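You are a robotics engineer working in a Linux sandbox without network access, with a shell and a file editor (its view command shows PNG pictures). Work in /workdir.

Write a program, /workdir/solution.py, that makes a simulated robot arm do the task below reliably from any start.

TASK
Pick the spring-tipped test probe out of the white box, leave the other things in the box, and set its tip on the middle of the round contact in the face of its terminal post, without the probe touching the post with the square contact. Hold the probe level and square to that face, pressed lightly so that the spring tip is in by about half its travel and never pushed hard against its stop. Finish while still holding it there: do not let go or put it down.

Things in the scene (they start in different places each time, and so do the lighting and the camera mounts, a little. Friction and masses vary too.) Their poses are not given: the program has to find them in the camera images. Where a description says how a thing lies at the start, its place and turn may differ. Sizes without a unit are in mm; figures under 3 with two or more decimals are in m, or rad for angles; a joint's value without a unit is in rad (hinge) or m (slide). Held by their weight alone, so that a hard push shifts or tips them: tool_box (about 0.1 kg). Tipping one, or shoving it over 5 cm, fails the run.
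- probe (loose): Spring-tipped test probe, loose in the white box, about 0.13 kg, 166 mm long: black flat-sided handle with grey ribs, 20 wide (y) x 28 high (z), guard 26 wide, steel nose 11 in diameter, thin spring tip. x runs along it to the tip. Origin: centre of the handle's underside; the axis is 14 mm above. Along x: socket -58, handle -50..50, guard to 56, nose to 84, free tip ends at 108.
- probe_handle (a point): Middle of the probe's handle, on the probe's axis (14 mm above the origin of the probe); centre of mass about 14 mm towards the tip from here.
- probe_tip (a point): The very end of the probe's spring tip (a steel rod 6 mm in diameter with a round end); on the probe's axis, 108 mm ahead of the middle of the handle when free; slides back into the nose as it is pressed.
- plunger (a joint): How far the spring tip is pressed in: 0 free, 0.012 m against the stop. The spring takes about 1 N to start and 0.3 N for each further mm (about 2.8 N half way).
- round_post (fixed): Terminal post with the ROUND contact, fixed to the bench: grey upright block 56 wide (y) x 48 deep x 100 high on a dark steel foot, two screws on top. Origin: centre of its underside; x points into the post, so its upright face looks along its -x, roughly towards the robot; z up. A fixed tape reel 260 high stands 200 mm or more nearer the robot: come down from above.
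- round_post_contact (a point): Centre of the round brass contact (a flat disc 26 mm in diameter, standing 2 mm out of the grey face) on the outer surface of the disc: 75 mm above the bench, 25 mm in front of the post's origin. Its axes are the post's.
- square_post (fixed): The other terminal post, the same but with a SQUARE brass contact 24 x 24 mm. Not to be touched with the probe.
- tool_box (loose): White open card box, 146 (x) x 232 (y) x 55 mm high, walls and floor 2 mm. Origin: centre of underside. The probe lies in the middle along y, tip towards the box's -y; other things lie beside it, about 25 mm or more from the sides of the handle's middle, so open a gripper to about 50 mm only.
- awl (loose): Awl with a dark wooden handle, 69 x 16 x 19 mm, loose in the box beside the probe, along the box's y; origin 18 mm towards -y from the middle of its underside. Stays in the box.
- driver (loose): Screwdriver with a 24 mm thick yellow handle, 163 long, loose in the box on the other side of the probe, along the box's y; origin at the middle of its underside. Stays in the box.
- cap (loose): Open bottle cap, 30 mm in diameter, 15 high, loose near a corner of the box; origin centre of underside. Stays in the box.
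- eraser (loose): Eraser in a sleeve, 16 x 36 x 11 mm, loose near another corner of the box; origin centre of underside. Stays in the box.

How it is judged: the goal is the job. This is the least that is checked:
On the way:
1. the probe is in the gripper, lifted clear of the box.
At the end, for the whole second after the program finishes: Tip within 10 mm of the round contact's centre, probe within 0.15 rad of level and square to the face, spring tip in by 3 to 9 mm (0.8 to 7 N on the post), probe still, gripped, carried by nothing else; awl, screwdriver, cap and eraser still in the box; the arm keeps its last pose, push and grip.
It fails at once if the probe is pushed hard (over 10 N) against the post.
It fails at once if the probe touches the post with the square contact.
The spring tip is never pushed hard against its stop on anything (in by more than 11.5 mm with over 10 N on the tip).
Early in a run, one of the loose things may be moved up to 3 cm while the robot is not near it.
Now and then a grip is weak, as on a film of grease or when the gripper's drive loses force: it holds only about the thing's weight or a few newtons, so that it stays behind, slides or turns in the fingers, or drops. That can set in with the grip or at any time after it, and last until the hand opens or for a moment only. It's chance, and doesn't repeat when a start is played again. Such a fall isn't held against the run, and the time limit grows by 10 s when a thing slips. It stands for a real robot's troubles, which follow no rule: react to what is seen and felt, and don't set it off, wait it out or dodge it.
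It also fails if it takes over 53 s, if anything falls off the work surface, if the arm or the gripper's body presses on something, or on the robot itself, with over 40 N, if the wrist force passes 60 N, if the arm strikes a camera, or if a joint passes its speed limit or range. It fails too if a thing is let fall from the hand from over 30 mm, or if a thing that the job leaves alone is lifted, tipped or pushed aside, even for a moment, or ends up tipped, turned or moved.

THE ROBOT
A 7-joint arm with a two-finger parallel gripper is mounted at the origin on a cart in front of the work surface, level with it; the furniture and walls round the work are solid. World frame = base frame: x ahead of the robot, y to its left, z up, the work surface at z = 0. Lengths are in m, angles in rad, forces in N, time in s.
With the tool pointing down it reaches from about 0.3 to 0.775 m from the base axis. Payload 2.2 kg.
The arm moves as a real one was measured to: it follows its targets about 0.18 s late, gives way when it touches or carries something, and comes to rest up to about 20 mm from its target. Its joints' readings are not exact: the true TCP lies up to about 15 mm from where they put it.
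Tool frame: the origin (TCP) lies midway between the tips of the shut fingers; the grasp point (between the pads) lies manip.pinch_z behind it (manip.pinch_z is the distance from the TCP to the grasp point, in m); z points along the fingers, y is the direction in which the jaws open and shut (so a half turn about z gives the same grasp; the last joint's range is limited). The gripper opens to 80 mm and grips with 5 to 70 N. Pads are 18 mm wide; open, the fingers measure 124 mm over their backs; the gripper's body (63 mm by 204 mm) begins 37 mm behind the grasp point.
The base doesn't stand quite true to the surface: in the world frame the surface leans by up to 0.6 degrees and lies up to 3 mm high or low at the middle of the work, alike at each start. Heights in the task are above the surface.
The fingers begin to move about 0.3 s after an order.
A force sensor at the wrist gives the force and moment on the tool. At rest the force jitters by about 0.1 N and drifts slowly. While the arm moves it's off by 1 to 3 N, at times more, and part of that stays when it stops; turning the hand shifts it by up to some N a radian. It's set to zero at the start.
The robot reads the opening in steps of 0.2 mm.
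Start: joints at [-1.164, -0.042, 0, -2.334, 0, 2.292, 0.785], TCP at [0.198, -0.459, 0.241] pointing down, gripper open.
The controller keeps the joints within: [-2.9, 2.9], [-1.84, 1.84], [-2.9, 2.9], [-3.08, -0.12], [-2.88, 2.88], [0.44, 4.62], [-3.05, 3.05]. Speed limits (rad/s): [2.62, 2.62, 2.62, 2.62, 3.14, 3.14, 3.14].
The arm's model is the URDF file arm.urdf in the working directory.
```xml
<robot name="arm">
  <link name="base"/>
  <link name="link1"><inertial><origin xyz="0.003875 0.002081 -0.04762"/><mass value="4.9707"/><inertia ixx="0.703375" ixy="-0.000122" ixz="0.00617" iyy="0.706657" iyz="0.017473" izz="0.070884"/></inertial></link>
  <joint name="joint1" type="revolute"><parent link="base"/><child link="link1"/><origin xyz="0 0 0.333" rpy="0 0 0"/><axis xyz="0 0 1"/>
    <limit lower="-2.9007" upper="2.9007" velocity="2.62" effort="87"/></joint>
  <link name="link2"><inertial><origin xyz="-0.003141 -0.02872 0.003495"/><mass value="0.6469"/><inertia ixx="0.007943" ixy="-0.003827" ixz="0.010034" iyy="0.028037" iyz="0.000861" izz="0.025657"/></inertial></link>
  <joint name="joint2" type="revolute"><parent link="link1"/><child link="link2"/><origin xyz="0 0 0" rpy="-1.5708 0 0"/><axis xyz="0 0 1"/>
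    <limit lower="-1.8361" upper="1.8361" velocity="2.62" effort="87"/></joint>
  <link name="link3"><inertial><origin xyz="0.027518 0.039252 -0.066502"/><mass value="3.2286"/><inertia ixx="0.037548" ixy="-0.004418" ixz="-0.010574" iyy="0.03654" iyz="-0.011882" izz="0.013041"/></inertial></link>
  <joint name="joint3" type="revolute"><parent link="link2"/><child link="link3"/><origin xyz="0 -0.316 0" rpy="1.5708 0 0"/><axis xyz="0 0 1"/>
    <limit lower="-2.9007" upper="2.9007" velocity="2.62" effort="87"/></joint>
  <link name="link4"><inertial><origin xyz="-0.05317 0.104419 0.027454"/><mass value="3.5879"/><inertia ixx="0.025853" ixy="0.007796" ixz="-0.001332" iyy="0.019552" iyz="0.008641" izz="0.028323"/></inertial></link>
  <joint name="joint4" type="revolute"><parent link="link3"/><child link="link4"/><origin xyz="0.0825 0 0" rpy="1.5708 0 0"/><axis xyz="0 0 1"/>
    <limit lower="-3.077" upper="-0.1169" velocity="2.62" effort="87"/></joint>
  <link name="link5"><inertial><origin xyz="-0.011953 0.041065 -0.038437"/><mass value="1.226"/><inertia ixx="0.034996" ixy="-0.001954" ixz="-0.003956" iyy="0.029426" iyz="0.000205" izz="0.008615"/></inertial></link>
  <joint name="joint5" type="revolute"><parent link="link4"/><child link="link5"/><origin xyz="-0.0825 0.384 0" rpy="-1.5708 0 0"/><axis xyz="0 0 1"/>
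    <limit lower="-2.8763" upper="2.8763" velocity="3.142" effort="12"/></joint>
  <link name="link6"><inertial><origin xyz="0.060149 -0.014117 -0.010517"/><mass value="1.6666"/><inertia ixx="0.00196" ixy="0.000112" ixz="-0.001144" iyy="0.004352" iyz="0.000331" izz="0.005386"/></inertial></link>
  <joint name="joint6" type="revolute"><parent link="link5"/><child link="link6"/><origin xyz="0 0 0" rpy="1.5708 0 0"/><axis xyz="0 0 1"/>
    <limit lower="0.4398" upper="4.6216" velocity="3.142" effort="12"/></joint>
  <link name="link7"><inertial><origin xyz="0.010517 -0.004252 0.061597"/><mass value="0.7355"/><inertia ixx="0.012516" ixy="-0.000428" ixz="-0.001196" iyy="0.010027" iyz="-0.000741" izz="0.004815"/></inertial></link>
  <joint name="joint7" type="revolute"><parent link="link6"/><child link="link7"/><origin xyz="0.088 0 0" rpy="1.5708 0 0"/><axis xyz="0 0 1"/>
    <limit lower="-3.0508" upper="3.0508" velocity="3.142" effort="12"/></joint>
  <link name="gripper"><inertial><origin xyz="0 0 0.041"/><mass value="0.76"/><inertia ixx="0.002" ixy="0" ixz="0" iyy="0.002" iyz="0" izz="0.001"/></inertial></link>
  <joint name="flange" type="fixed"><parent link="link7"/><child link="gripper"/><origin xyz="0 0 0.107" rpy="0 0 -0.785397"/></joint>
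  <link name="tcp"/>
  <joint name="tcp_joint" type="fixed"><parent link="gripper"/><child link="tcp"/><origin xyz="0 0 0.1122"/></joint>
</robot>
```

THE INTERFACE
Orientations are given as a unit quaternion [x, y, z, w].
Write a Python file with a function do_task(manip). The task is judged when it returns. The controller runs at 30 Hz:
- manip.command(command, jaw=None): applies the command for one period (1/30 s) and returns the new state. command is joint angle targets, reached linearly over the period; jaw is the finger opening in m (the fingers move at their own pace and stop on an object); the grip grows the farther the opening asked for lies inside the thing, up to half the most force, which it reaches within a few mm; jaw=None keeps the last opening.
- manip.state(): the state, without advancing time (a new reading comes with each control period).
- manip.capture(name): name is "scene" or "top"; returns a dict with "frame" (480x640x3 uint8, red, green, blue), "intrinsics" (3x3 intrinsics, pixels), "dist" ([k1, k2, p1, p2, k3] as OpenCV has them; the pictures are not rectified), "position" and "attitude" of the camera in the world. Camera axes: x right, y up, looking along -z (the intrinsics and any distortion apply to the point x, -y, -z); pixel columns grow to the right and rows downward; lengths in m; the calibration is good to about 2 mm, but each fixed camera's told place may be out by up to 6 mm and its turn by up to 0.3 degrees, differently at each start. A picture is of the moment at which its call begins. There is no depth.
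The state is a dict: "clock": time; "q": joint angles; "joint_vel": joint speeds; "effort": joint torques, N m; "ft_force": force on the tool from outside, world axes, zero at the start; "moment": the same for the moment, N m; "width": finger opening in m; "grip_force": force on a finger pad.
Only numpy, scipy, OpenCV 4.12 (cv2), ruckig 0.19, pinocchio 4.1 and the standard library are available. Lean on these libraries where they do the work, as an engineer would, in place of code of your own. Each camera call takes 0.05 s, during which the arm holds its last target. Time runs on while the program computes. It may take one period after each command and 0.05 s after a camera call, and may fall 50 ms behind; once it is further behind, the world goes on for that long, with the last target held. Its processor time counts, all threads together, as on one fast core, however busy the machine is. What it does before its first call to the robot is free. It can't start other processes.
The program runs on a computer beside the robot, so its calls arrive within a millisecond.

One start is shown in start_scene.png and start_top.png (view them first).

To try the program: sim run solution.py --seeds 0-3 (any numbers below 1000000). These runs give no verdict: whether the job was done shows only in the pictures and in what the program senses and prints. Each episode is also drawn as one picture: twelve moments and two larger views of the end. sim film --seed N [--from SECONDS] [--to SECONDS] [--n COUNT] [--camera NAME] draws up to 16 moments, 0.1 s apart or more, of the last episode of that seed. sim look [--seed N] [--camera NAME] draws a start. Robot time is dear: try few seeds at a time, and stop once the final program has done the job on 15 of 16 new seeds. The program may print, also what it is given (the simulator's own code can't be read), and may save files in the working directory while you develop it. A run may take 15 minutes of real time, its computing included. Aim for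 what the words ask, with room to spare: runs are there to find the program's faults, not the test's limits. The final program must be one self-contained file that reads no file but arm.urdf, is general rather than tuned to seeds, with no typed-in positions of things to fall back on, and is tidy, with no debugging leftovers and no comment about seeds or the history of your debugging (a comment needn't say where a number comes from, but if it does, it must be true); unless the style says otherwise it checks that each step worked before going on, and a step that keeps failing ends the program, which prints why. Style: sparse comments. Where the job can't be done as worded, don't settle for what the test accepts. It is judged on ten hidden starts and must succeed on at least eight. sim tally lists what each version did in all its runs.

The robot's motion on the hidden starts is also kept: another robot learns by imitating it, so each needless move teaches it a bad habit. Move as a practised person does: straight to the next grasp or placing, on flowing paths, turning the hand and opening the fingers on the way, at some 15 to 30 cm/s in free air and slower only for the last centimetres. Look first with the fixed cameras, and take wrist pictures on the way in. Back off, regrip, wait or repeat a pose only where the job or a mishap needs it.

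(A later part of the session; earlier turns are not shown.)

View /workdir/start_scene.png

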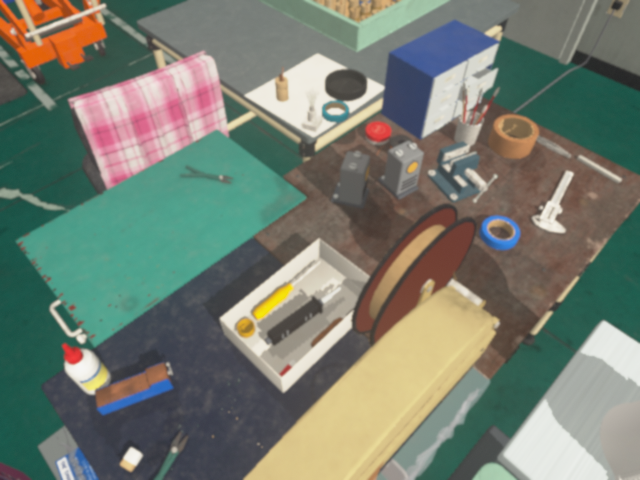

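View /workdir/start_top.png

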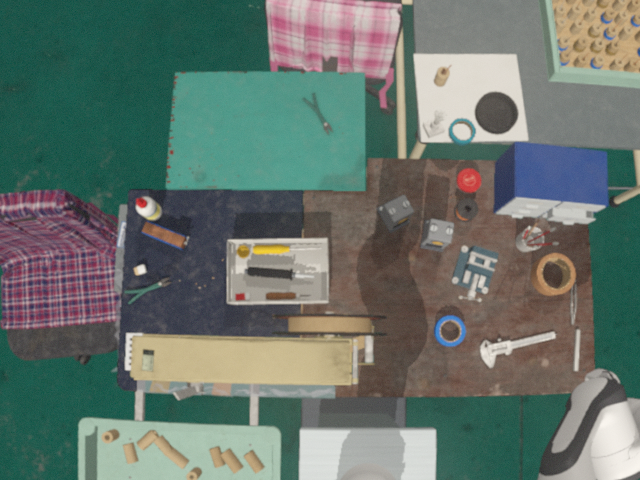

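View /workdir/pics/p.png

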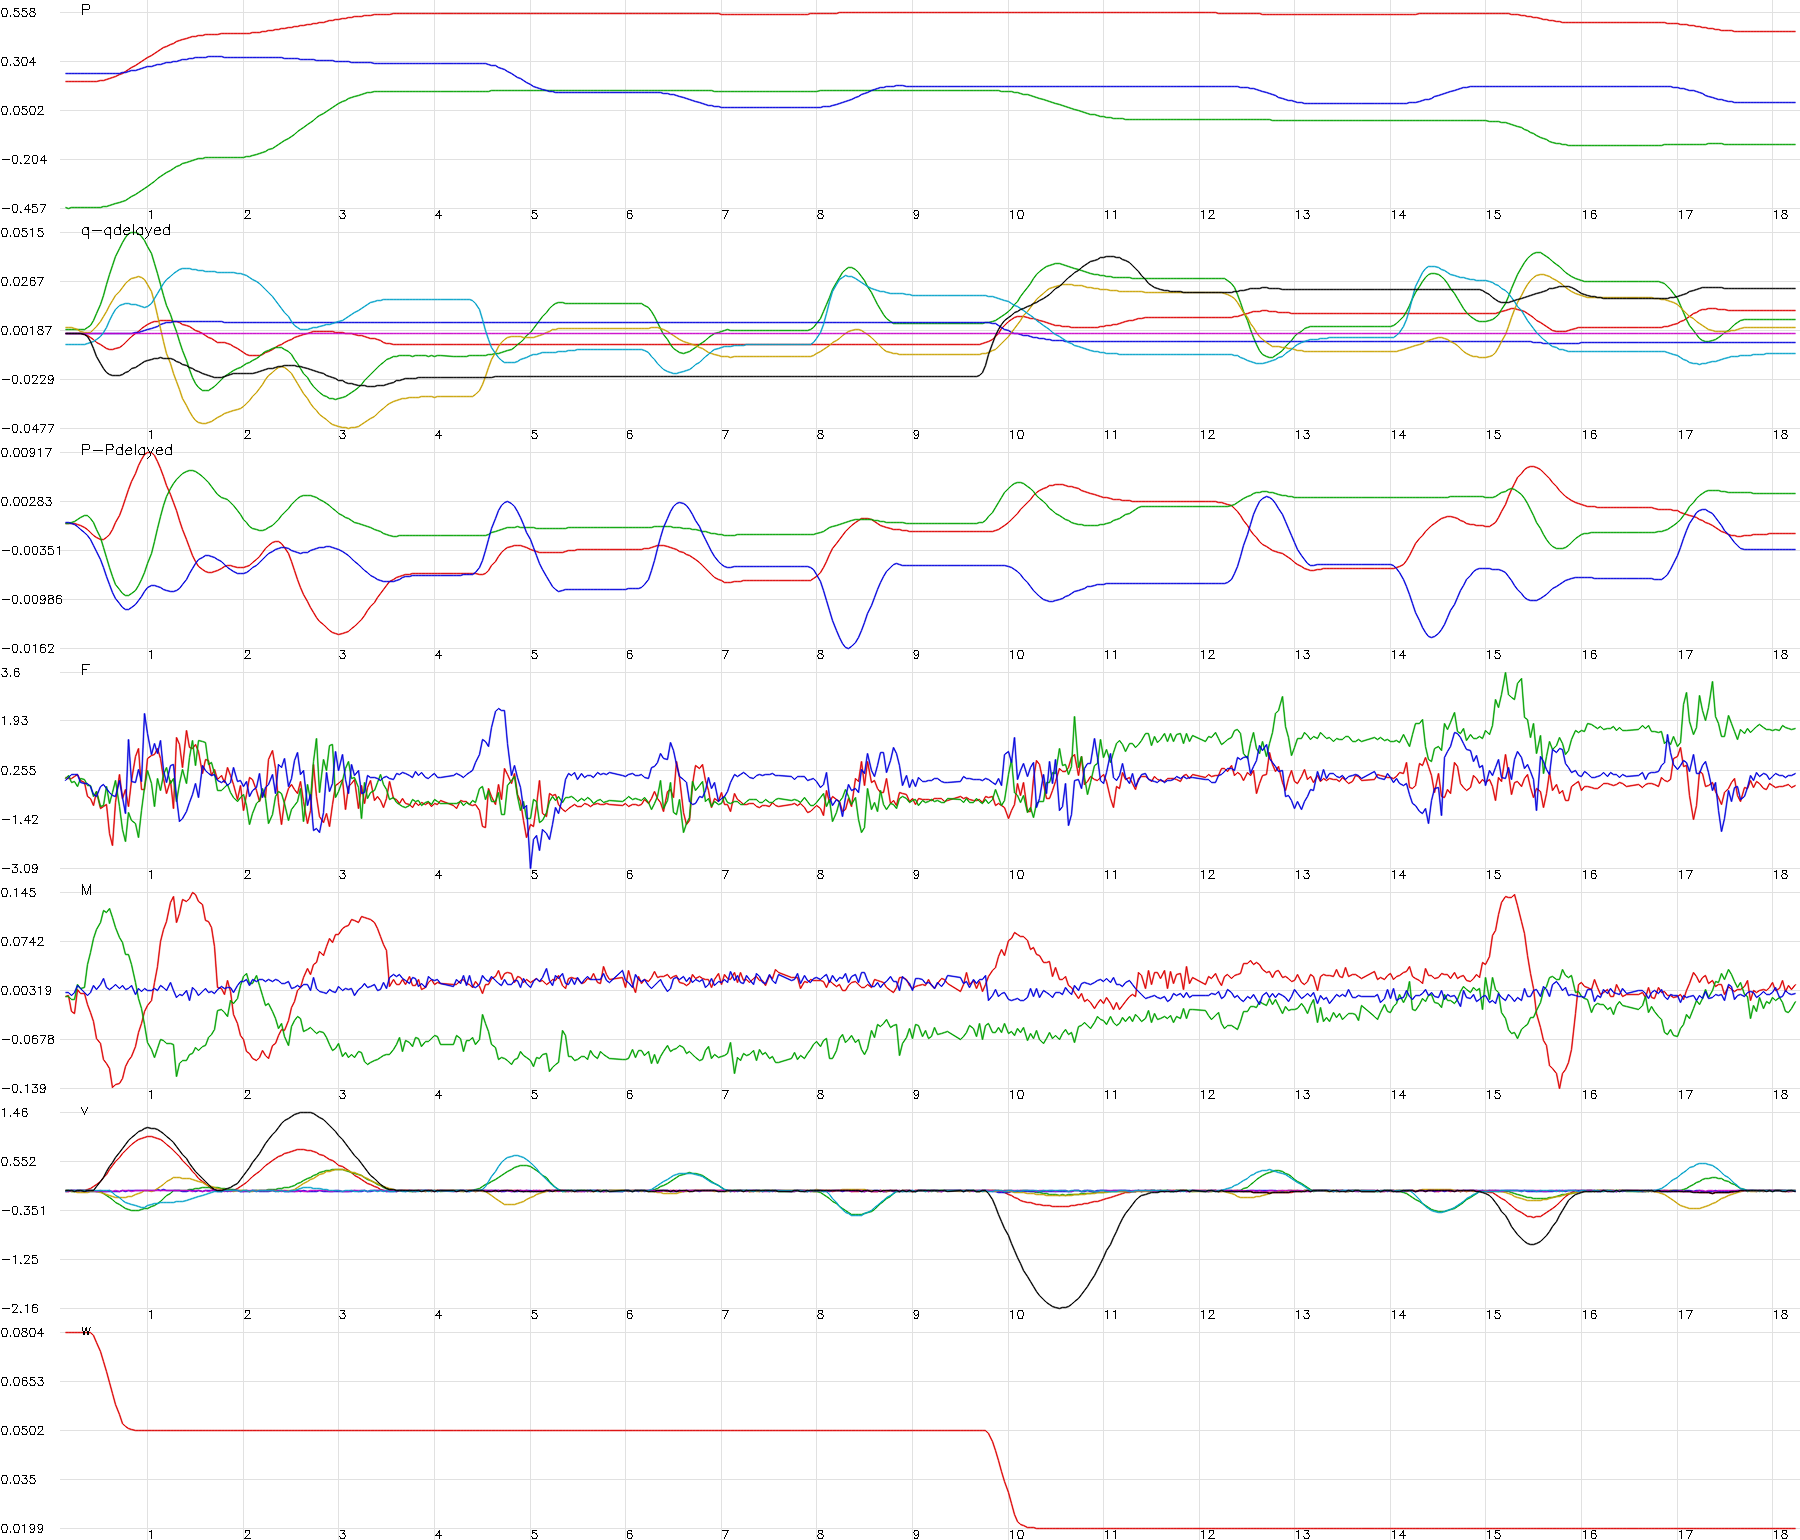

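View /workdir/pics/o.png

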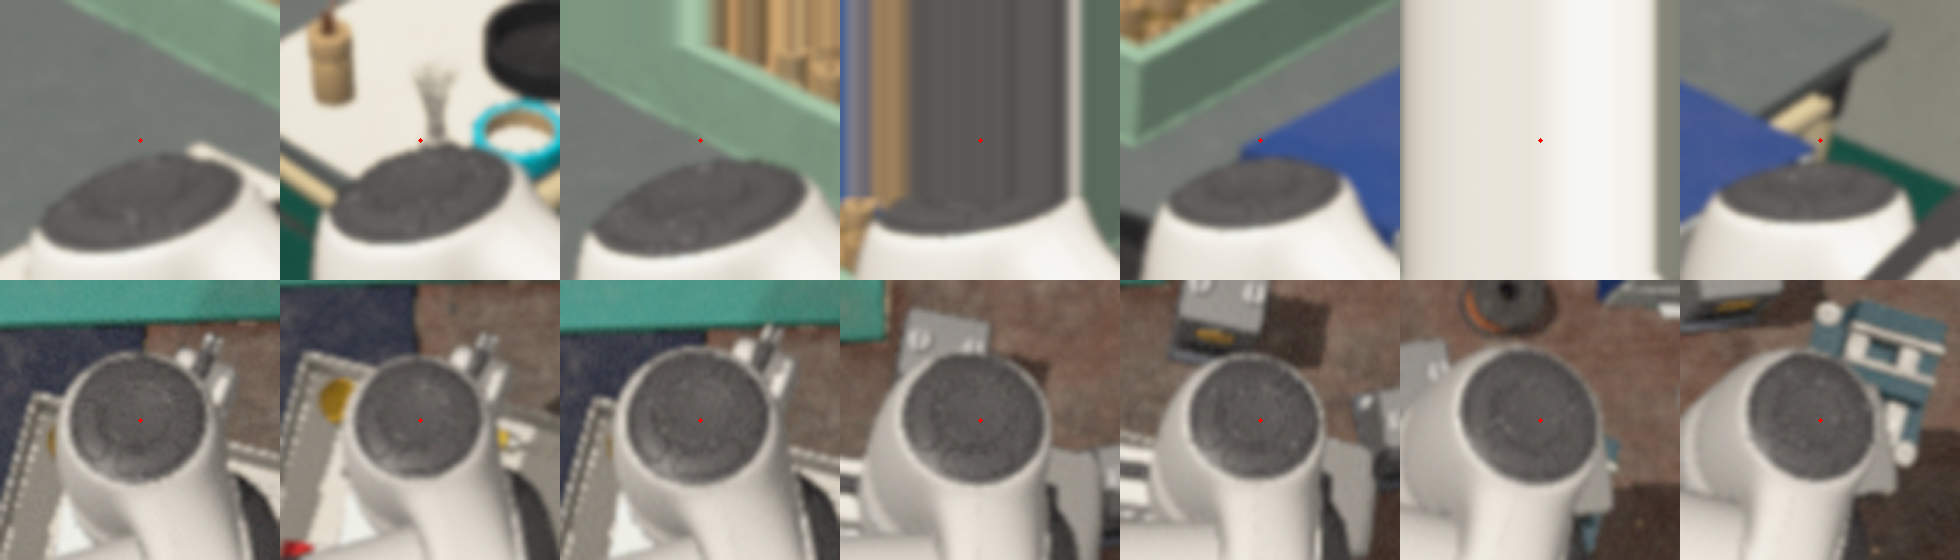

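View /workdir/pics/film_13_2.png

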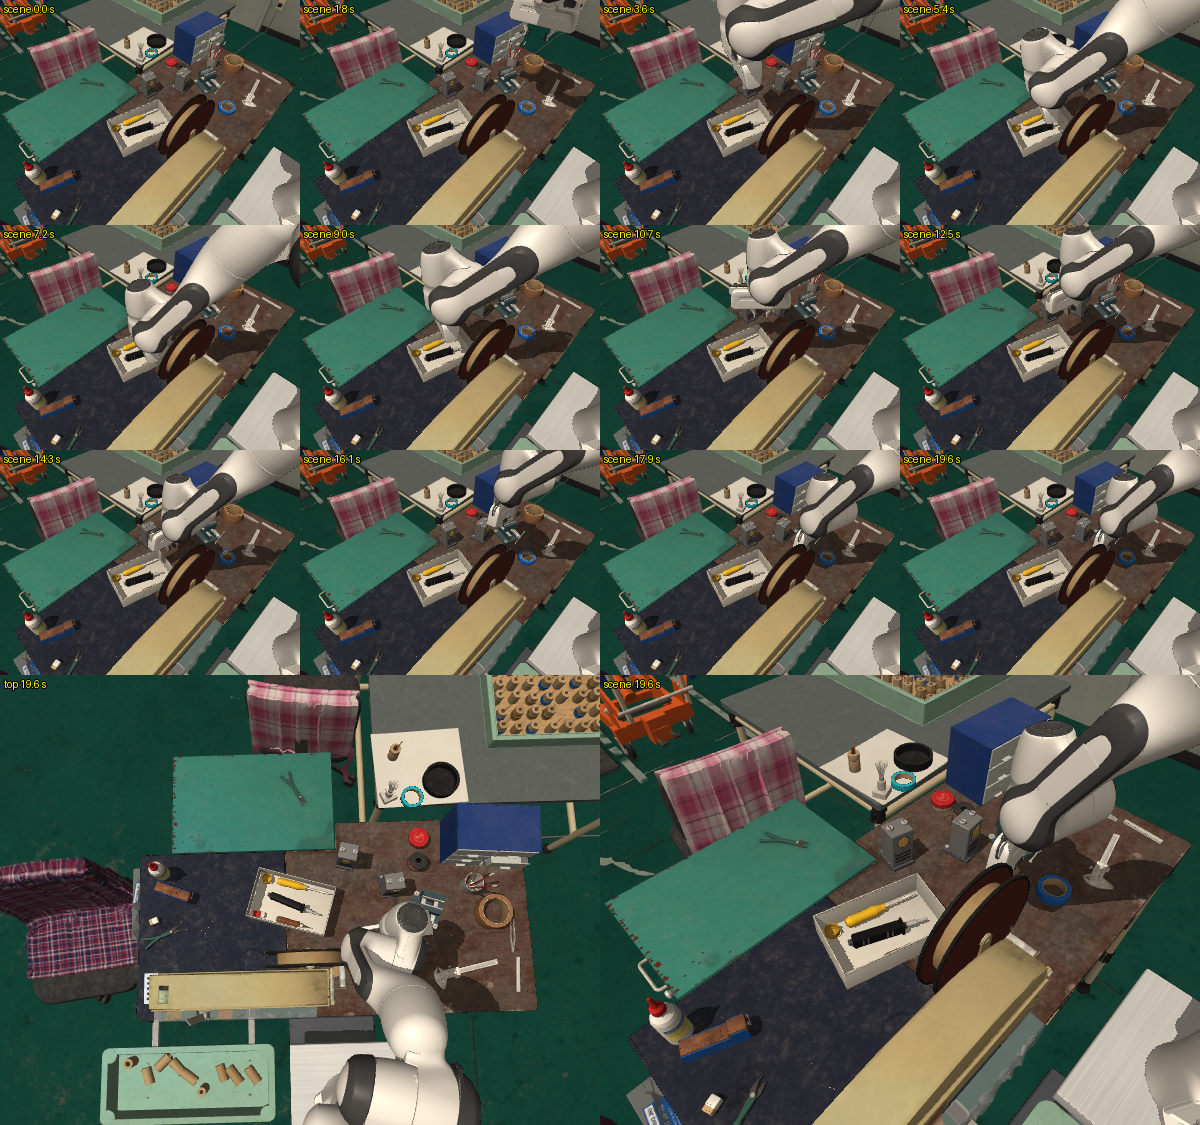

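```bash
cd /workdir; cat > dev/vis.py <<'E'
import cv2
import numpy as np
from scipy.spatial.transform import Rotation
cv2.setNumThreads(1)
MM = 1e-3


def rot(axis, angle):
    return cv2.Rodrigues(np.eye(3)["xyz".index(axis)] * float(angle))[0]


def pose(p=(0, 0, 0), R=np.eye(3)):
    T = np.eye(4)
    T[:3, :3], T[:3, 3] = R, p
    return T


def apply(T, points):
    return np.asarray(points) @ T[:3, :3].T + T[:3, 3]


class View:
    """One picture with its calibration."""

    def __init__(self, name, shot):
        self.name = name
        self.image = shot["frame"]
        self.K, self.dist = shot["intrinsics"], shot["dist"]
        self.p = np.array(shot["position"])
        self.R = Rotation.from_quat(shot["attitude"]).as_matrix() * [1, -1, -1]

    def project(self, points):
        c = (np.asarray(points) - self.p) @ self.R
        x, y = c[..., 0] / c[..., 2], c[..., 1] / c[..., 2]
        k1, k2, p1, p2, k3 = self.dist
        r = x * x + y * y
        g = 1 + r * (k1 + r * (k2 + r * k3))
        u = x * g + 2 * p1 * x * y + p2 * (r + 2 * x * x)
        v = y * g + 2 * p2 * x * y + p1 * (r + 2 * y * y)
        return np.stack([u * self.K[0, 0] + self.K[0, 2], v * self.K[1, 1] + self.K[1, 2]], -1)

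    def plan(self, grid, z, image=None):
        uv = self.project(np.dstack([grid, np.full(grid.shape[:2], z)])).astype(np.float32)
        return cv2.remap(self.image if image is None else image, uv, None, cv2.INTER_LINEAR)


IGNORE = 1
BLUR = {"scene": 1.2, "top": 0.8}


class Solid:
    """Convex prism, sizes in mm; `paint` names the colours of its two ends and its sides."""

    def __init__(self, outline, axis, lo, hi, paint):
        outline, n = np.array(outline, float), len(outline)
        k = "xyz".index(axis)
        self.points = np.vstack([np.insert(outline, k, h, axis=1) for h in (lo, hi)]) * MM
        self.faces = [np.arange(n), np.arange(n) + n]
        self.faces += [np.array([i, (i + 1) % n, (i + 1) % n + n, i + n]) for i in range(n)]
        self.paint = list(paint) + [paint[-1]] * (n + 2 - len(paint))
        self.centre = self.points.mean(0)
        corner = np.array([self.points[f[:3]] for f in self.faces])
        normal = np.cross(corner[:, 1] - corner[:, 0], corner[:, 2] - corner[:, 1])
        self.anchors = corner[:, 0]
        self.normals = normal * np.sign(((self.anchors - self.centre) * normal).sum(1))[:, None]


def oblong(a, b, at=(0, 0)):
    return np.array([[-a, -b], [a, -b], [a, b], [-a, b]]) / 2 + at


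def disc(d, at=(0, 0), n=12):
    a = np.arange(n) * 2 * np.pi / n
    return np.c_[np.cos(a), np.sin(a)] * d / 2 * np.sqrt(2 * np.pi / n / np.sin(2 * np.pi / n)) + at


def render(view, box, parts, count):
    """Share of each pixel of `box` that each colour covers; parts are drawn in order."""
    (u0, v0, w, h), s = box, 4
    canvas = np.zeros((h * s, w * s), np.uint8)
    for solid, T in parts:
        eye = (view.p - T[:3, 3]) @ T[:3, :3]
        uv = view.project(apply(T, solid.points))
        uv = np.rint((((uv - (u0, v0)) + 0.5) * s - 0.5) * 16).astype(np.int32)
        for i in np.flatnonzero(((eye - solid.anchors) * solid.normals).sum(1) > 0):
            cv2.fillConvexPoly(canvas, uv[solid.faces[i]], solid.paint[i], cv2.LINE_8, 4)
    cover = np.empty((count, h, w), np.float32)
    for k in range(count):
        share = cv2.resize(cv2.compare(canvas, k, cv2.CMP_EQ), (w, h), interpolation=cv2.INTER_AREA)
        cover[k] = cv2.GaussianBlur(share.astype(np.float32) / 255, (0, 0), BLUR[view.name])
    return cover.reshape(count, -1).T


def window(view, points, margin):
    uv = view.project(points)
    lo = np.clip(uv.min(0) - margin, 0, [632, 472]).astype(int)
    hi = np.clip(uv.max(0) + margin, lo + 8, [640, 480]).astype(int)
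    return (*lo, *(hi - lo))


def crop(image, box):
    return image[box[1]:box[1] + box[3], box[0]:box[0] + box[2]].astype(np.float32)


def fill_in(image, known):
    """Smooth guess at what lies behind a thing, from the pixels round it."""
    known = known.reshape(image.shape[:2]).astype(np.float32) + 1e-4
    near = cv2.GaussianBlur(np.dstack([image * known[..., None], known]), (0, 0), 2.0)
    return (near[..., :-1] / near[..., -1:]).reshape(known.size, -1)


def fit(view, box, model, x, steps, rounds=6, image=None):
    """Adjusts x until the drawing of model(x) matches the picture; colours are fitted too."""
    image = crop(view.image, box) if image is None else image
    seen = image.reshape(box[2] * box[3], -1)
    x, steps = np.array(x, float), np.array(steps)
    count = 1 + max(max(solid.paint) for solid, _ in model(x))
    trust = np.ones(len(seen), np.float32)
    for turn in range(rounds + 1):
        cover = render(view, box, model(x), count)
        behind = fill_in(image, cover[:, 0] > 0.97)
        use = (cover[:, IGNORE] < 0.1) & (cover[:, 0] < 0.995)
        A, rest = cover[use, 2:], (seen - cover[:, :1] * behind)[use]
        Aw = A * trust[use, None]
        colours = np.linalg.solve(Aw.T @ A + 0.05 * np.eye(count - 2), Aw.T @ rest + 0.05 * seen[use].mean(0))
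        error = rest - A @ colours
        size = (error ** 2).mean(1)
        trust[use] = 1 / (1 + size / (4 * np.median(size) + 1))
        if turn == rounds:
            break
        J = []
        for d in np.diag(steps):
            change = (render(view, box, model(x + d), count) - render(view, box, model(x - d), count))[use] / 2
            J.append(change[:, :1] * behind[use] + change[:, 2:] @ colours)
        J = np.array(J)
        Jw = (J * trust[use, None]).reshape(len(x), -1)
        H = Jw @ J.reshape(len(x), -1).T
        x += steps * np.clip(1.3 * np.linalg.solve(H + np.eye(len(x)), Jw @ error.ravel()), -3, 3)
    drawn = seen.copy(); drawn[use] -= error; drawn[~use]*=0.6
    return x, float(np.sqrt(size.mean())), drawn.reshape(image.shape)


BENCH = np.dstack(np.meshgrid(np.arange(0.40, 0.80, 0.002), np.arange(-0.36, 0.46, 0.002), indexing="ij"))

POST = [Solid(oblong(66, 62, (5, 0)), "z", 0, 8, [IGNORE]),
        Solid(oblong(48, 56), "z", 6, 100, [2, 2, 3, 4, 5, 4]),
        Solid(oblong(48, 40, (0, 30)), "x", -24.1, -24, [IGNORE]),
        Solid(disc(12, (0, 16)), "z", 100, 103, [6]),
        Solid(disc(12, (0, -16)), "z", 100, 103, [6])]
CONTACT = {"round": Solid(disc(26, (0, 75), 16), "x", -25, -23, [7]),
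           "square": Solid(oblong(24, 24, (0, 75)), "x", -25, -23, [7])}


def flat(x):
    return pose((x[0], x[1], 0), rot("z", x[2]))


def post_candidates(views):
    """Places where both cameras see a plain top with two screws at the posts' height."""
    yaws = np.arange(-0.9, 0.91, 0.15)
    span = np.dstack(np.meshgrid(*[np.arange(-36, 37, 2.0)] * 2, indexing="ij"))
    total = 0
    for view in views:
        plan = view.plan(BENCH, 0.102).astype(np.float32)
        grey = 1.5 * plan.min(2) - 0.5 * plan.max(2)
        scores = []
        for yaw in yaws:
            x, y = np.abs(span @ rot("z", yaw)[:2, :2]).transpose(2, 0, 1)
            template = ((x < 24) & (y < 28)) + 1.3 * (np.hypot(x, y - 16) < 6)
            template = cv2.GaussianBlur(template.astype(np.float32), (0, 0), 1.0)
            score = cv2.matchTemplate(grey, template, cv2.TM_CCOEFF_NORMED)
            scores.append(score if view.name == "top" else cv2.dilate(score, np.ones((13, 13))))
        total = total + np.array(scores) / 2
    found = []
    for _ in range(3):
        k, i, j = np.unravel_index(total.argmax(), total.shape)
        found.append((total[k, i, j], np.r_[BENCH[i + 18, j + 18], yaws[k]]))
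        total[:, max(i - 22, 0):i + 23, max(j - 22, 0):j + 23] = -1
    return found
E
cat > dev/t1.py <<'E'
from vis import *
import pickle,time
rows=[]
for i in range(12):
    c=pickle.load(open('data/g%d.pkl'%i,'rb'))[0];vs=[View(n,c[n]) for n in c]
    t=time.process_time();f=post_candidates(vs);t1=time.process_time()
    print(i,[round(float(s),2) for s,_ in f],round(t1-t,3))
    r=[]
    for _,x0 in f[:2]:
        for v in vs:
            m=lambda x:[(s,flat(x)) for s in POST+[CONTACT['round']]]
            box=window(v,apply(flat(x0),POST[1].points),10)
            t=time.process_time();x,e,d=fit(v,box,m,x0,[.001,.001,.04],10)
            print('   ',v.name,x0.round(3),x.round(4),round(e,1),round(time.process_time()-t,3))
            im=np.zeros((80,150,3),np.uint8);a=np.hstack([crop(v.image,box),d]).clip(0,255)[:80,:150];im[:a.shape[0],:a.shape[1]]=a;r.append(im)
    rows.append(np.hstack(r))
cv2.imwrite('pics/p.png',cv2.resize(np.vstack(rows[:8]),None,fx=3,fy=3,interpolation=cv2.INTER_CUBIC)[:,:,::-1])
E
python3 dev/t1.py
```

View /workdir/pics/p.png

```text
0 [0.9, 0.89, 0.58] 0.166
    scene [ 0.58  -0.048  0.45 ] [ 0.5827 -0.0498  0.419 ] 7.3 0.09
    top [ 0.58  -0.048  0.45 ] [ 0.5798 -0.0485  0.3879] 9.0 0.067
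    scene [ 0.584  0.054 -0.15 ] [ 0.5878  0.0517 -0.2067] 7.9 0.099
    top [ 0.584  0.054 -0.15 ] [ 0.5848  0.0556 -0.2206] 9.7 0.06
1 [0.88, 0.84, 0.57] 0.042
    scene [0.706 0.    0.15 ] [ 6.963e-01 -6.000e-04  1.248e-01] 7.3 0.092
    top [0.706 0.    0.15 ] [ 0.707  -0.0011  0.1173] 10.5 0.063
    scene [ 0.698 -0.108 -0.45 ] [ 0.6874 -0.108  -0.3796] 9.4 0.086
    top [ 0.698 -0.108 -0.45 ] [ 0.6985 -0.1081 -0.3658] 9.0 0.07
2 [0.9, 0.86, 0.58] 0.042
    scene [ 0.692 -0.022 -0.3  ] [ 0.68   -0.0118 -0.1866] 8.4 0.088
    top [ 0.692 -0.022 -0.3  ] [ 0.6925 -0.021  -0.2344] 9.3 0.065
    scene [ 0.602 -0.146  0.15 ] [ 0.5906 -0.1363  0.0913] 8.7 0.09
    top [ 0.602 -0.146  0.15 ] [ 0.6022 -0.1481  0.0858] 7.9 0.065
3 [0.88, 0.86, 0.53] 0.043
    scene [ 0.656 -0.068 -0.3  ] [ 0.657  -0.0601 -0.3053] 6.7 0.091
    top [ 0.656 -0.068 -0.3  ] [ 0.6566 -0.0666 -0.3158] 9.5 0.067
    scene [ 0.562 -0.134 -0.3  ] [ 0.563  -0.127  -0.2892] 10.5 0.097
    top [ 0.562 -0.134 -0.3  ] [ 0.5624 -0.1343 -0.2727] 10.0 0.069
4 [0.9, 0.9, 0.55] 0.043
    scene [ 0.686 -0.062 -0.15 ] [ 0.6923 -0.0626 -0.0764] 8.6 0.09
    top [ 0.686 -0.062 -0.15 ] [ 0.6859 -0.0623 -0.1043] 11.2 0.063
    scene [ 0.578 -0.114  0.45 ] [ 0.5815 -0.1152  0.499 ] 8.1 0.088
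    top [ 0.578 -0.114  0.45 ] [ 0.577  -0.1139  0.4939] 9.3 0.072
5 [0.9, 0.87, 0.54] 0.044
    scene [0.656 0.05  0.15 ] [0.661  0.0519 0.269 ] 10.2 0.095
    top [0.656 0.05  0.15 ] [0.6557 0.0498 0.2174] 10.8 0.063
    scene [ 0.628 -0.144  0.15 ] [ 0.6346 -0.1432  0.2121] 10.6 0.091
    top [ 0.628 -0.144  0.15 ] [ 0.6286 -0.1442  0.1545] 10.6 0.066
6 [0.9, 0.9, 0.53] 0.043
    scene [ 0.682 -0.03  -0.15 ] [ 0.6866 -0.0267 -0.0924] 8.0 0.092
    top [ 0.682 -0.03  -0.15 ] [ 0.6831 -0.0299 -0.1125] 10.2 0.064
    scene [ 0.576 -0.02  -0.15 ] [ 0.5799 -0.016  -0.2184] 7.6 0.096
    top [ 0.576 -0.02  -0.15 ] [ 0.577  -0.0192 -0.2227] 10.5 0.064
7 [0.9, 0.88, 0.58] 0.044
    scene [ 0.648 -0.036  0.   ] [ 0.6378 -0.0313  0.0818] 9.8 0.093
    top [ 0.648 -0.036  0.   ] [ 0.6478 -0.0362  0.0794] 10.9 0.06
    scene [ 0.566 -0.138  0.   ] [ 0.5551 -0.1313 -0.0026] 11.8 0.095
    top [ 0.566 -0.138  0.   ] [ 0.5658 -0.1377 -0.0385] 10.4 0.061
8 [0.89, 0.81, 0.57] 0.042
    scene [ 0.61  -0.072 -0.75 ] [ 0.6146 -0.0702 -0.7573] 8.7 0.08
    top [ 0.61  -0.072 -0.75 ] [ 0.6086 -0.0726 -0.7423] 10.6 0.072
    scene [ 0.7   -0.152  0.   ] [ 0.7071 -0.151   0.0844] 21.2 0.088
    top [ 0.7   -0.152  0.   ] [ 0.7    -0.152   0.0553] 10.2 0.063
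9 [0.9, 0.86, 0.55] 0.044
    scene [ 0.564 -0.08   0.3  ] [ 0.5524 -0.0778  0.305 ] 8.4 0.091
    top [ 0.564 -0.08   0.3  ] [ 0.5642 -0.0809  0.261 ] 11.2 0.068
    scene [ 0.724 -0.046 -0.15 ] [ 0.7133 -0.0434 -0.1229] 10.8 0.092
    top [ 0.724 -0.046 -0.15 ] [ 0.7253 -0.0465 -0.1194] 10.7 0.067
10 [0.91, 0.91, 0.59] 0.045
    scene [ 0.674  0.028 -0.15 ] [ 0.674   0.0285 -0.1074] 6.4 0.096
    top [ 0.674  0.028 -0.15 ] [ 0.6746  0.0286 -0.1193] 8.6 0.064
    scene [ 0.654 -0.078  0.15 ] [ 0.653  -0.0768  0.1699] 5.7 0.095
    top [ 0.654 -0.078  0.15 ] [ 0.6535 -0.0781  0.1318] 8.9 0.067
11 [0.89, 0.88, 0.55] 0.047
    scene [ 0.56  -0.018 -0.15 ] [ 0.5621 -0.0175 -0.1569] 12.2 0.102
    top [ 0.56  -0.018 -0.15 ] [ 0.5609 -0.0191 -0.1756] 10.3 0.065
    scene [ 0.684 -0.046  0.15 ] [ 0.6862 -0.0431  0.253 ] 10.4 0.089
    top [ 0.684 -0.046  0.15 ] [ 0.6842 -0.0466  0.219 ] 10.3 0.067
```

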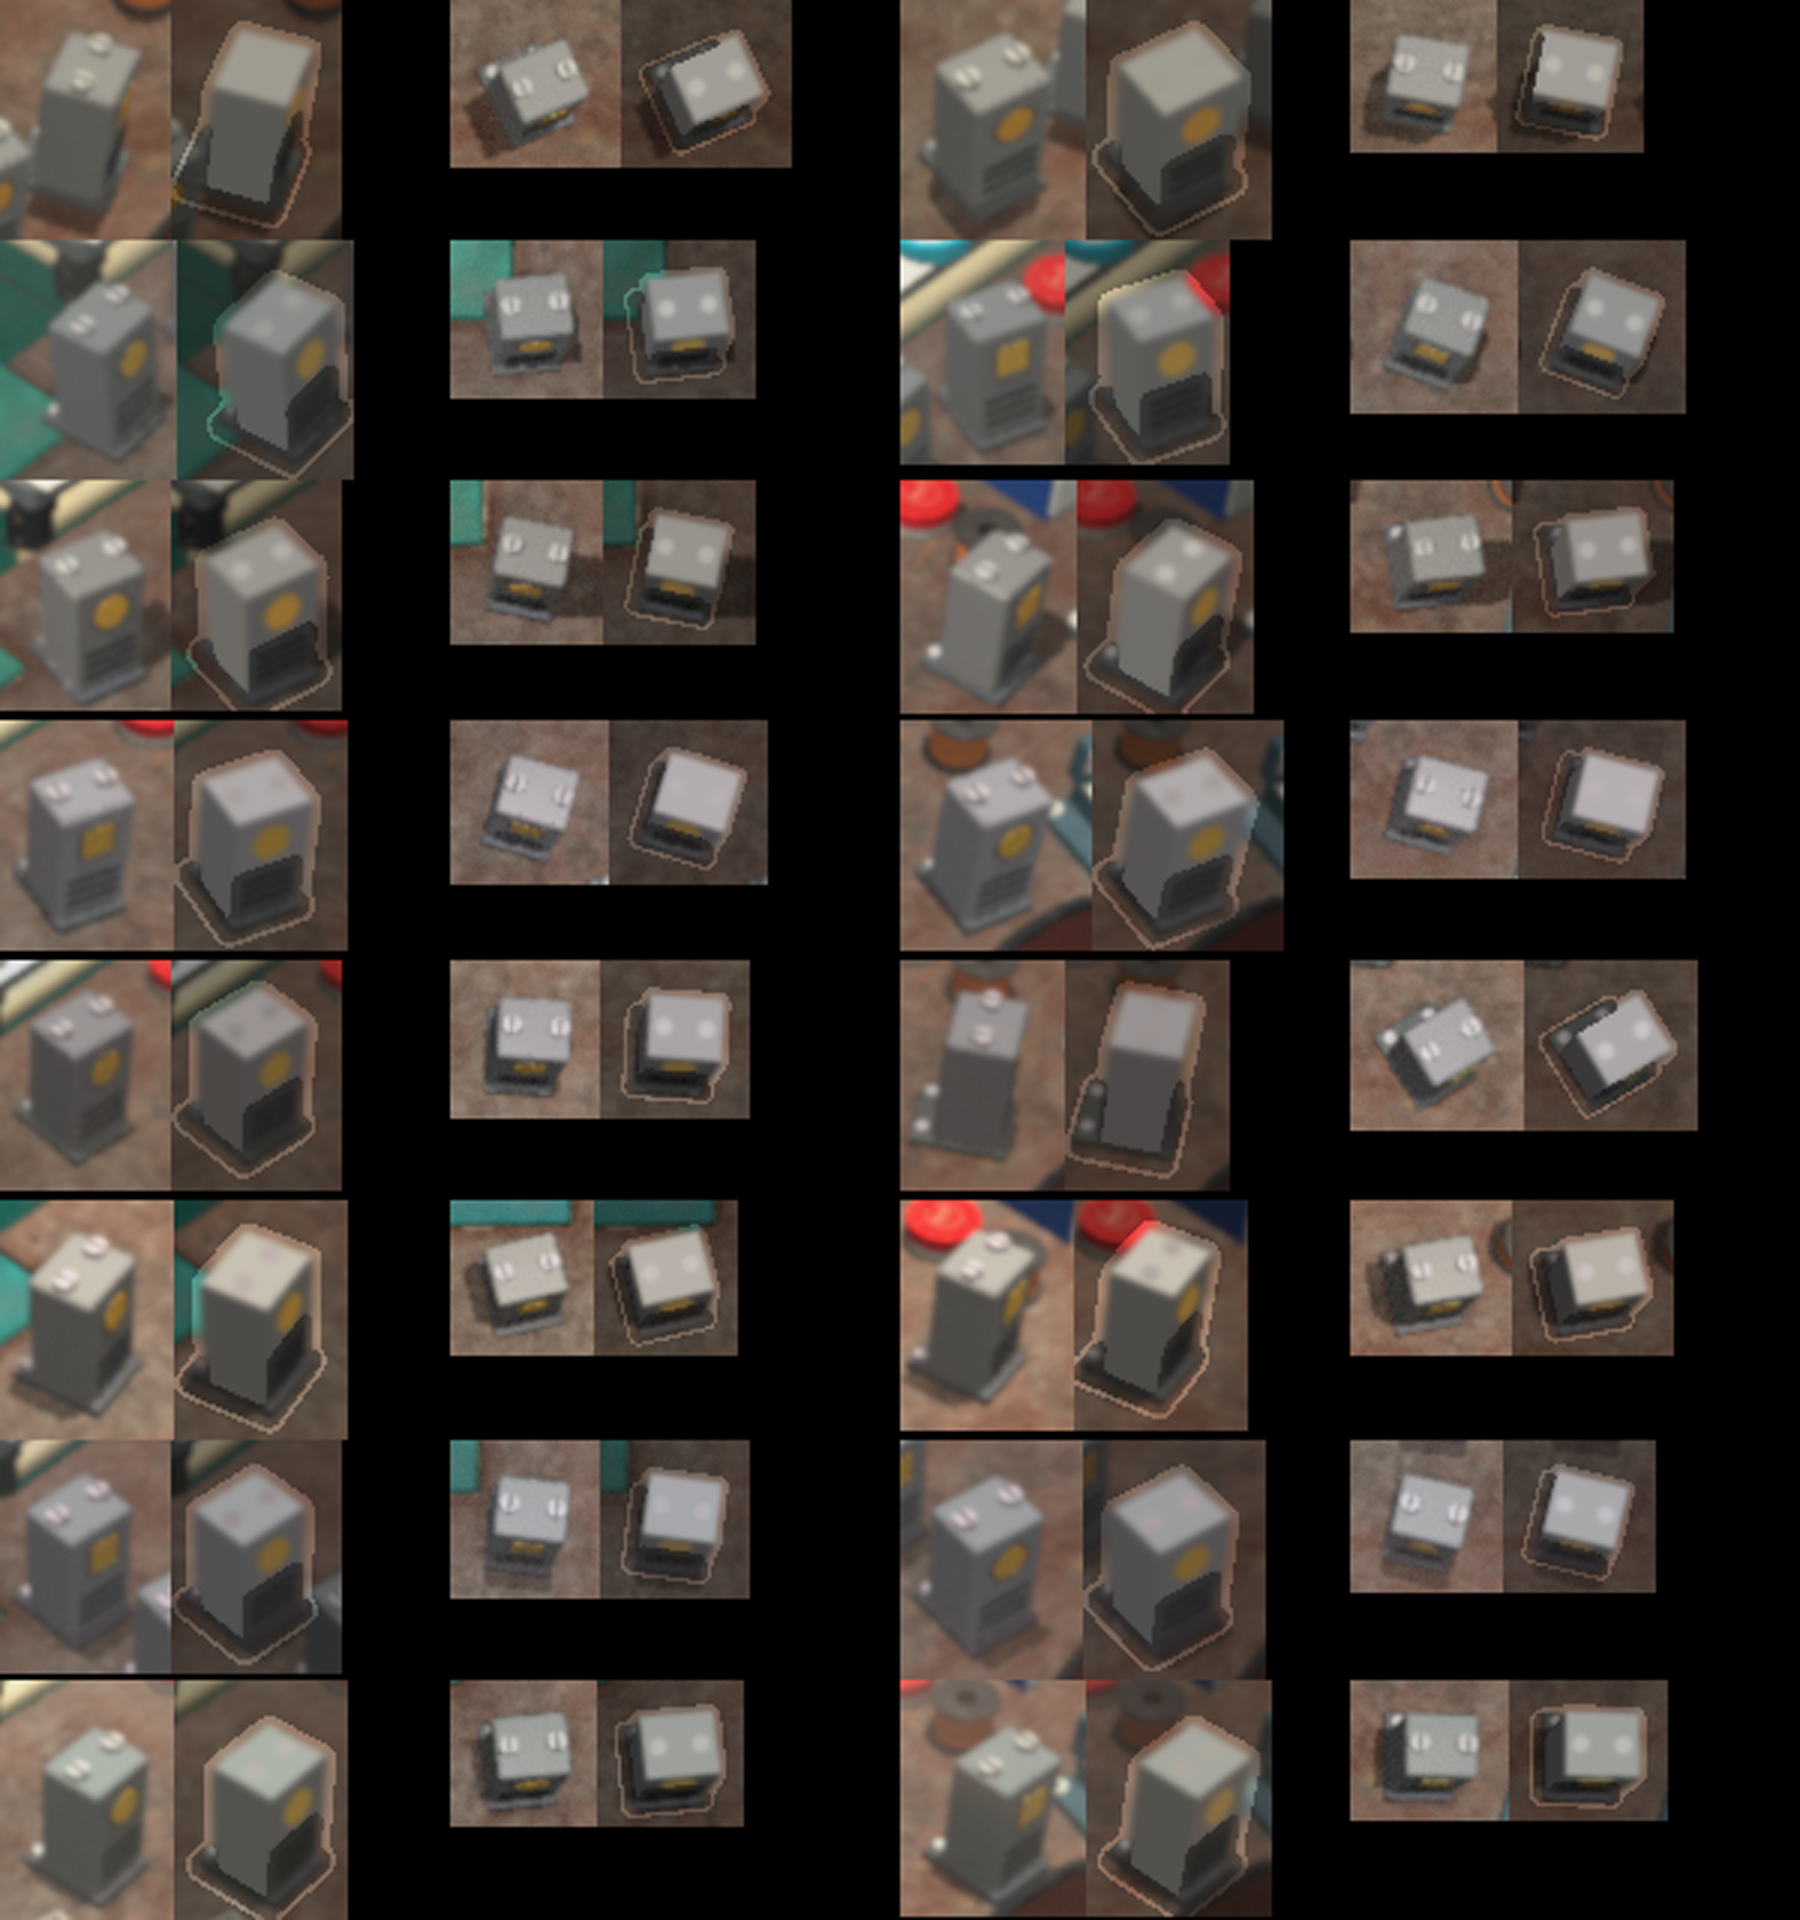

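```bash
cd /workdir; cat > dev/t2.py <<'E'
import vis
from vis import *
import pickle
from multiprocessing import Pool
truth={0:1,1:0,2:0,3:1,4:0,5:0,6:1,7:0,8:1,9:0,10:0,11:1}
D=[]
for i in range(12):
    c=pickle.load(open('data/g%d.pkl'%i,'rb'))[0];vs=[View(n,c[n]) for n in c]
    for k,(_,x0) in enumerate(post_candidates(vs)[:2]):
        if (i,k)==(8,1):continue
        for v in vs: D.append([v,x0.copy(),'round' if truth[i]==k else 'square'])
def mk(g):
    return [Solid(oblong(72, 62, (7, 0)), "z", 0, 8, [IGNORE]),
        Solid(oblong(g['back']-g['face'], g['w'],((g['back']+g['face'])/2,0)), "z", 6, g['h'], [2, 2, 3, 4, 5, 4]),
        Solid(oblong(48, 40, (0, 30)), "x", -24.1, -24, [IGNORE])]+[
        Solid(disc(g['sd'], (g['sx'], s*g['sy'])), "z", g['h'], g['h']+g['sh'], [6,6,8]) for s in(1,-1)]+[
        Solid(oblong(g['sd'],g['slot'], (g['sx'], s*g['sy'])), "z", g['h']+g['sh']-.1, g['h']+g['sh'], [8]) for s in(1,-1)]
def one(a):
    j,g,x0,r=a;v,_,kind=D[j];vis.BLUR.update(scene=g['bs'],top=g['bt']);P=mk(g)+[CONTACT[kind]]
    box=window(v,apply(flat(D[j][1]),POST[1].points),12)
    x,e,d=fit(v,box,lambda x:[(s,flat(x)) for s in P],x0,[.001,.001,.04],r);return x,e
g=dict(face=-23.5,back=24,w=56,h=100,sd=12,sx=2,sy=18,sh=3,slot=1.5,bs=1.2,bt=.8)
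st=dict(face=1,back=1,w=1,h=1,sd=1,sx=1,sy=1,sh=1,slot=.7,bs=.15,bt=.15)
with Pool(4) as p:
    R=p.map(one,[(j,g,D[j][1],10) for j in range(len(D))]);X=[r[0] for r in R]
    def ev(g):
        R=p.map(one,[(j,g,X[j],2) for j in range(len(D))]);return np.mean([np.log(r[1]) for r in R]),[r[0] for r in R]
    for it in range(4):
        for k in g:
            e0,X0=ev(g)
            for s in(1,-1):
                h=dict(g);h[k]+=s*st[k]*(1 if it<2 else .5);e,X1=ev(h)
                if e<e0: g,e0,X0=h,e,X1;break
            X=X0
        print(np.exp(e0),g,flush=True)
X=np.array(X);d=X[0::2,2]-X[1::2,2];print(d.mean(),d.std())
E
time python3 dev/t2.py
```

```text
6.036606243907649 {'face': -22.5, 'back': 23, 'w': 55, 'h': 100, 'sd': 13, 'sx': 2, 'sy': 18, 'sh': 4, 'slot': 1.5, 'bs': 1.05, 'bt': 0.8}
5.569029843013911 {'face': -22.5, 'back': 23, 'w': 54, 'h': 100, 'sd': 14, 'sx': 2, 'sy': 18, 'sh': 5, 'slot': 1.5, 'bs': 1.05, 'bt': 0.8}
5.428745692576767 {'face': -22.5, 'back': 23, 'w': 54, 'h': 99.5, 'sd': 14.5, 'sx': 1.5, 'sy': 18, 'sh': 5.5, 'slot': 1.5, 'bs': 0.9750000000000001, 'bt': 0.7250000000000001}
5.320420058364811 {'face': -23.0, 'back': 23, 'w': 54, 'h': 99.0, 'sd': 14.5, 'sx': 1.5, 'sy': 18, 'sh': 6.0, 'slot': 1.5, 'bs': 1.05, 'bt': 0.7250000000000001}
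0.010381709204845923 0.012239569243947096

real	0m37.105s
user	2m16.511s
sys	0m0.354s
```

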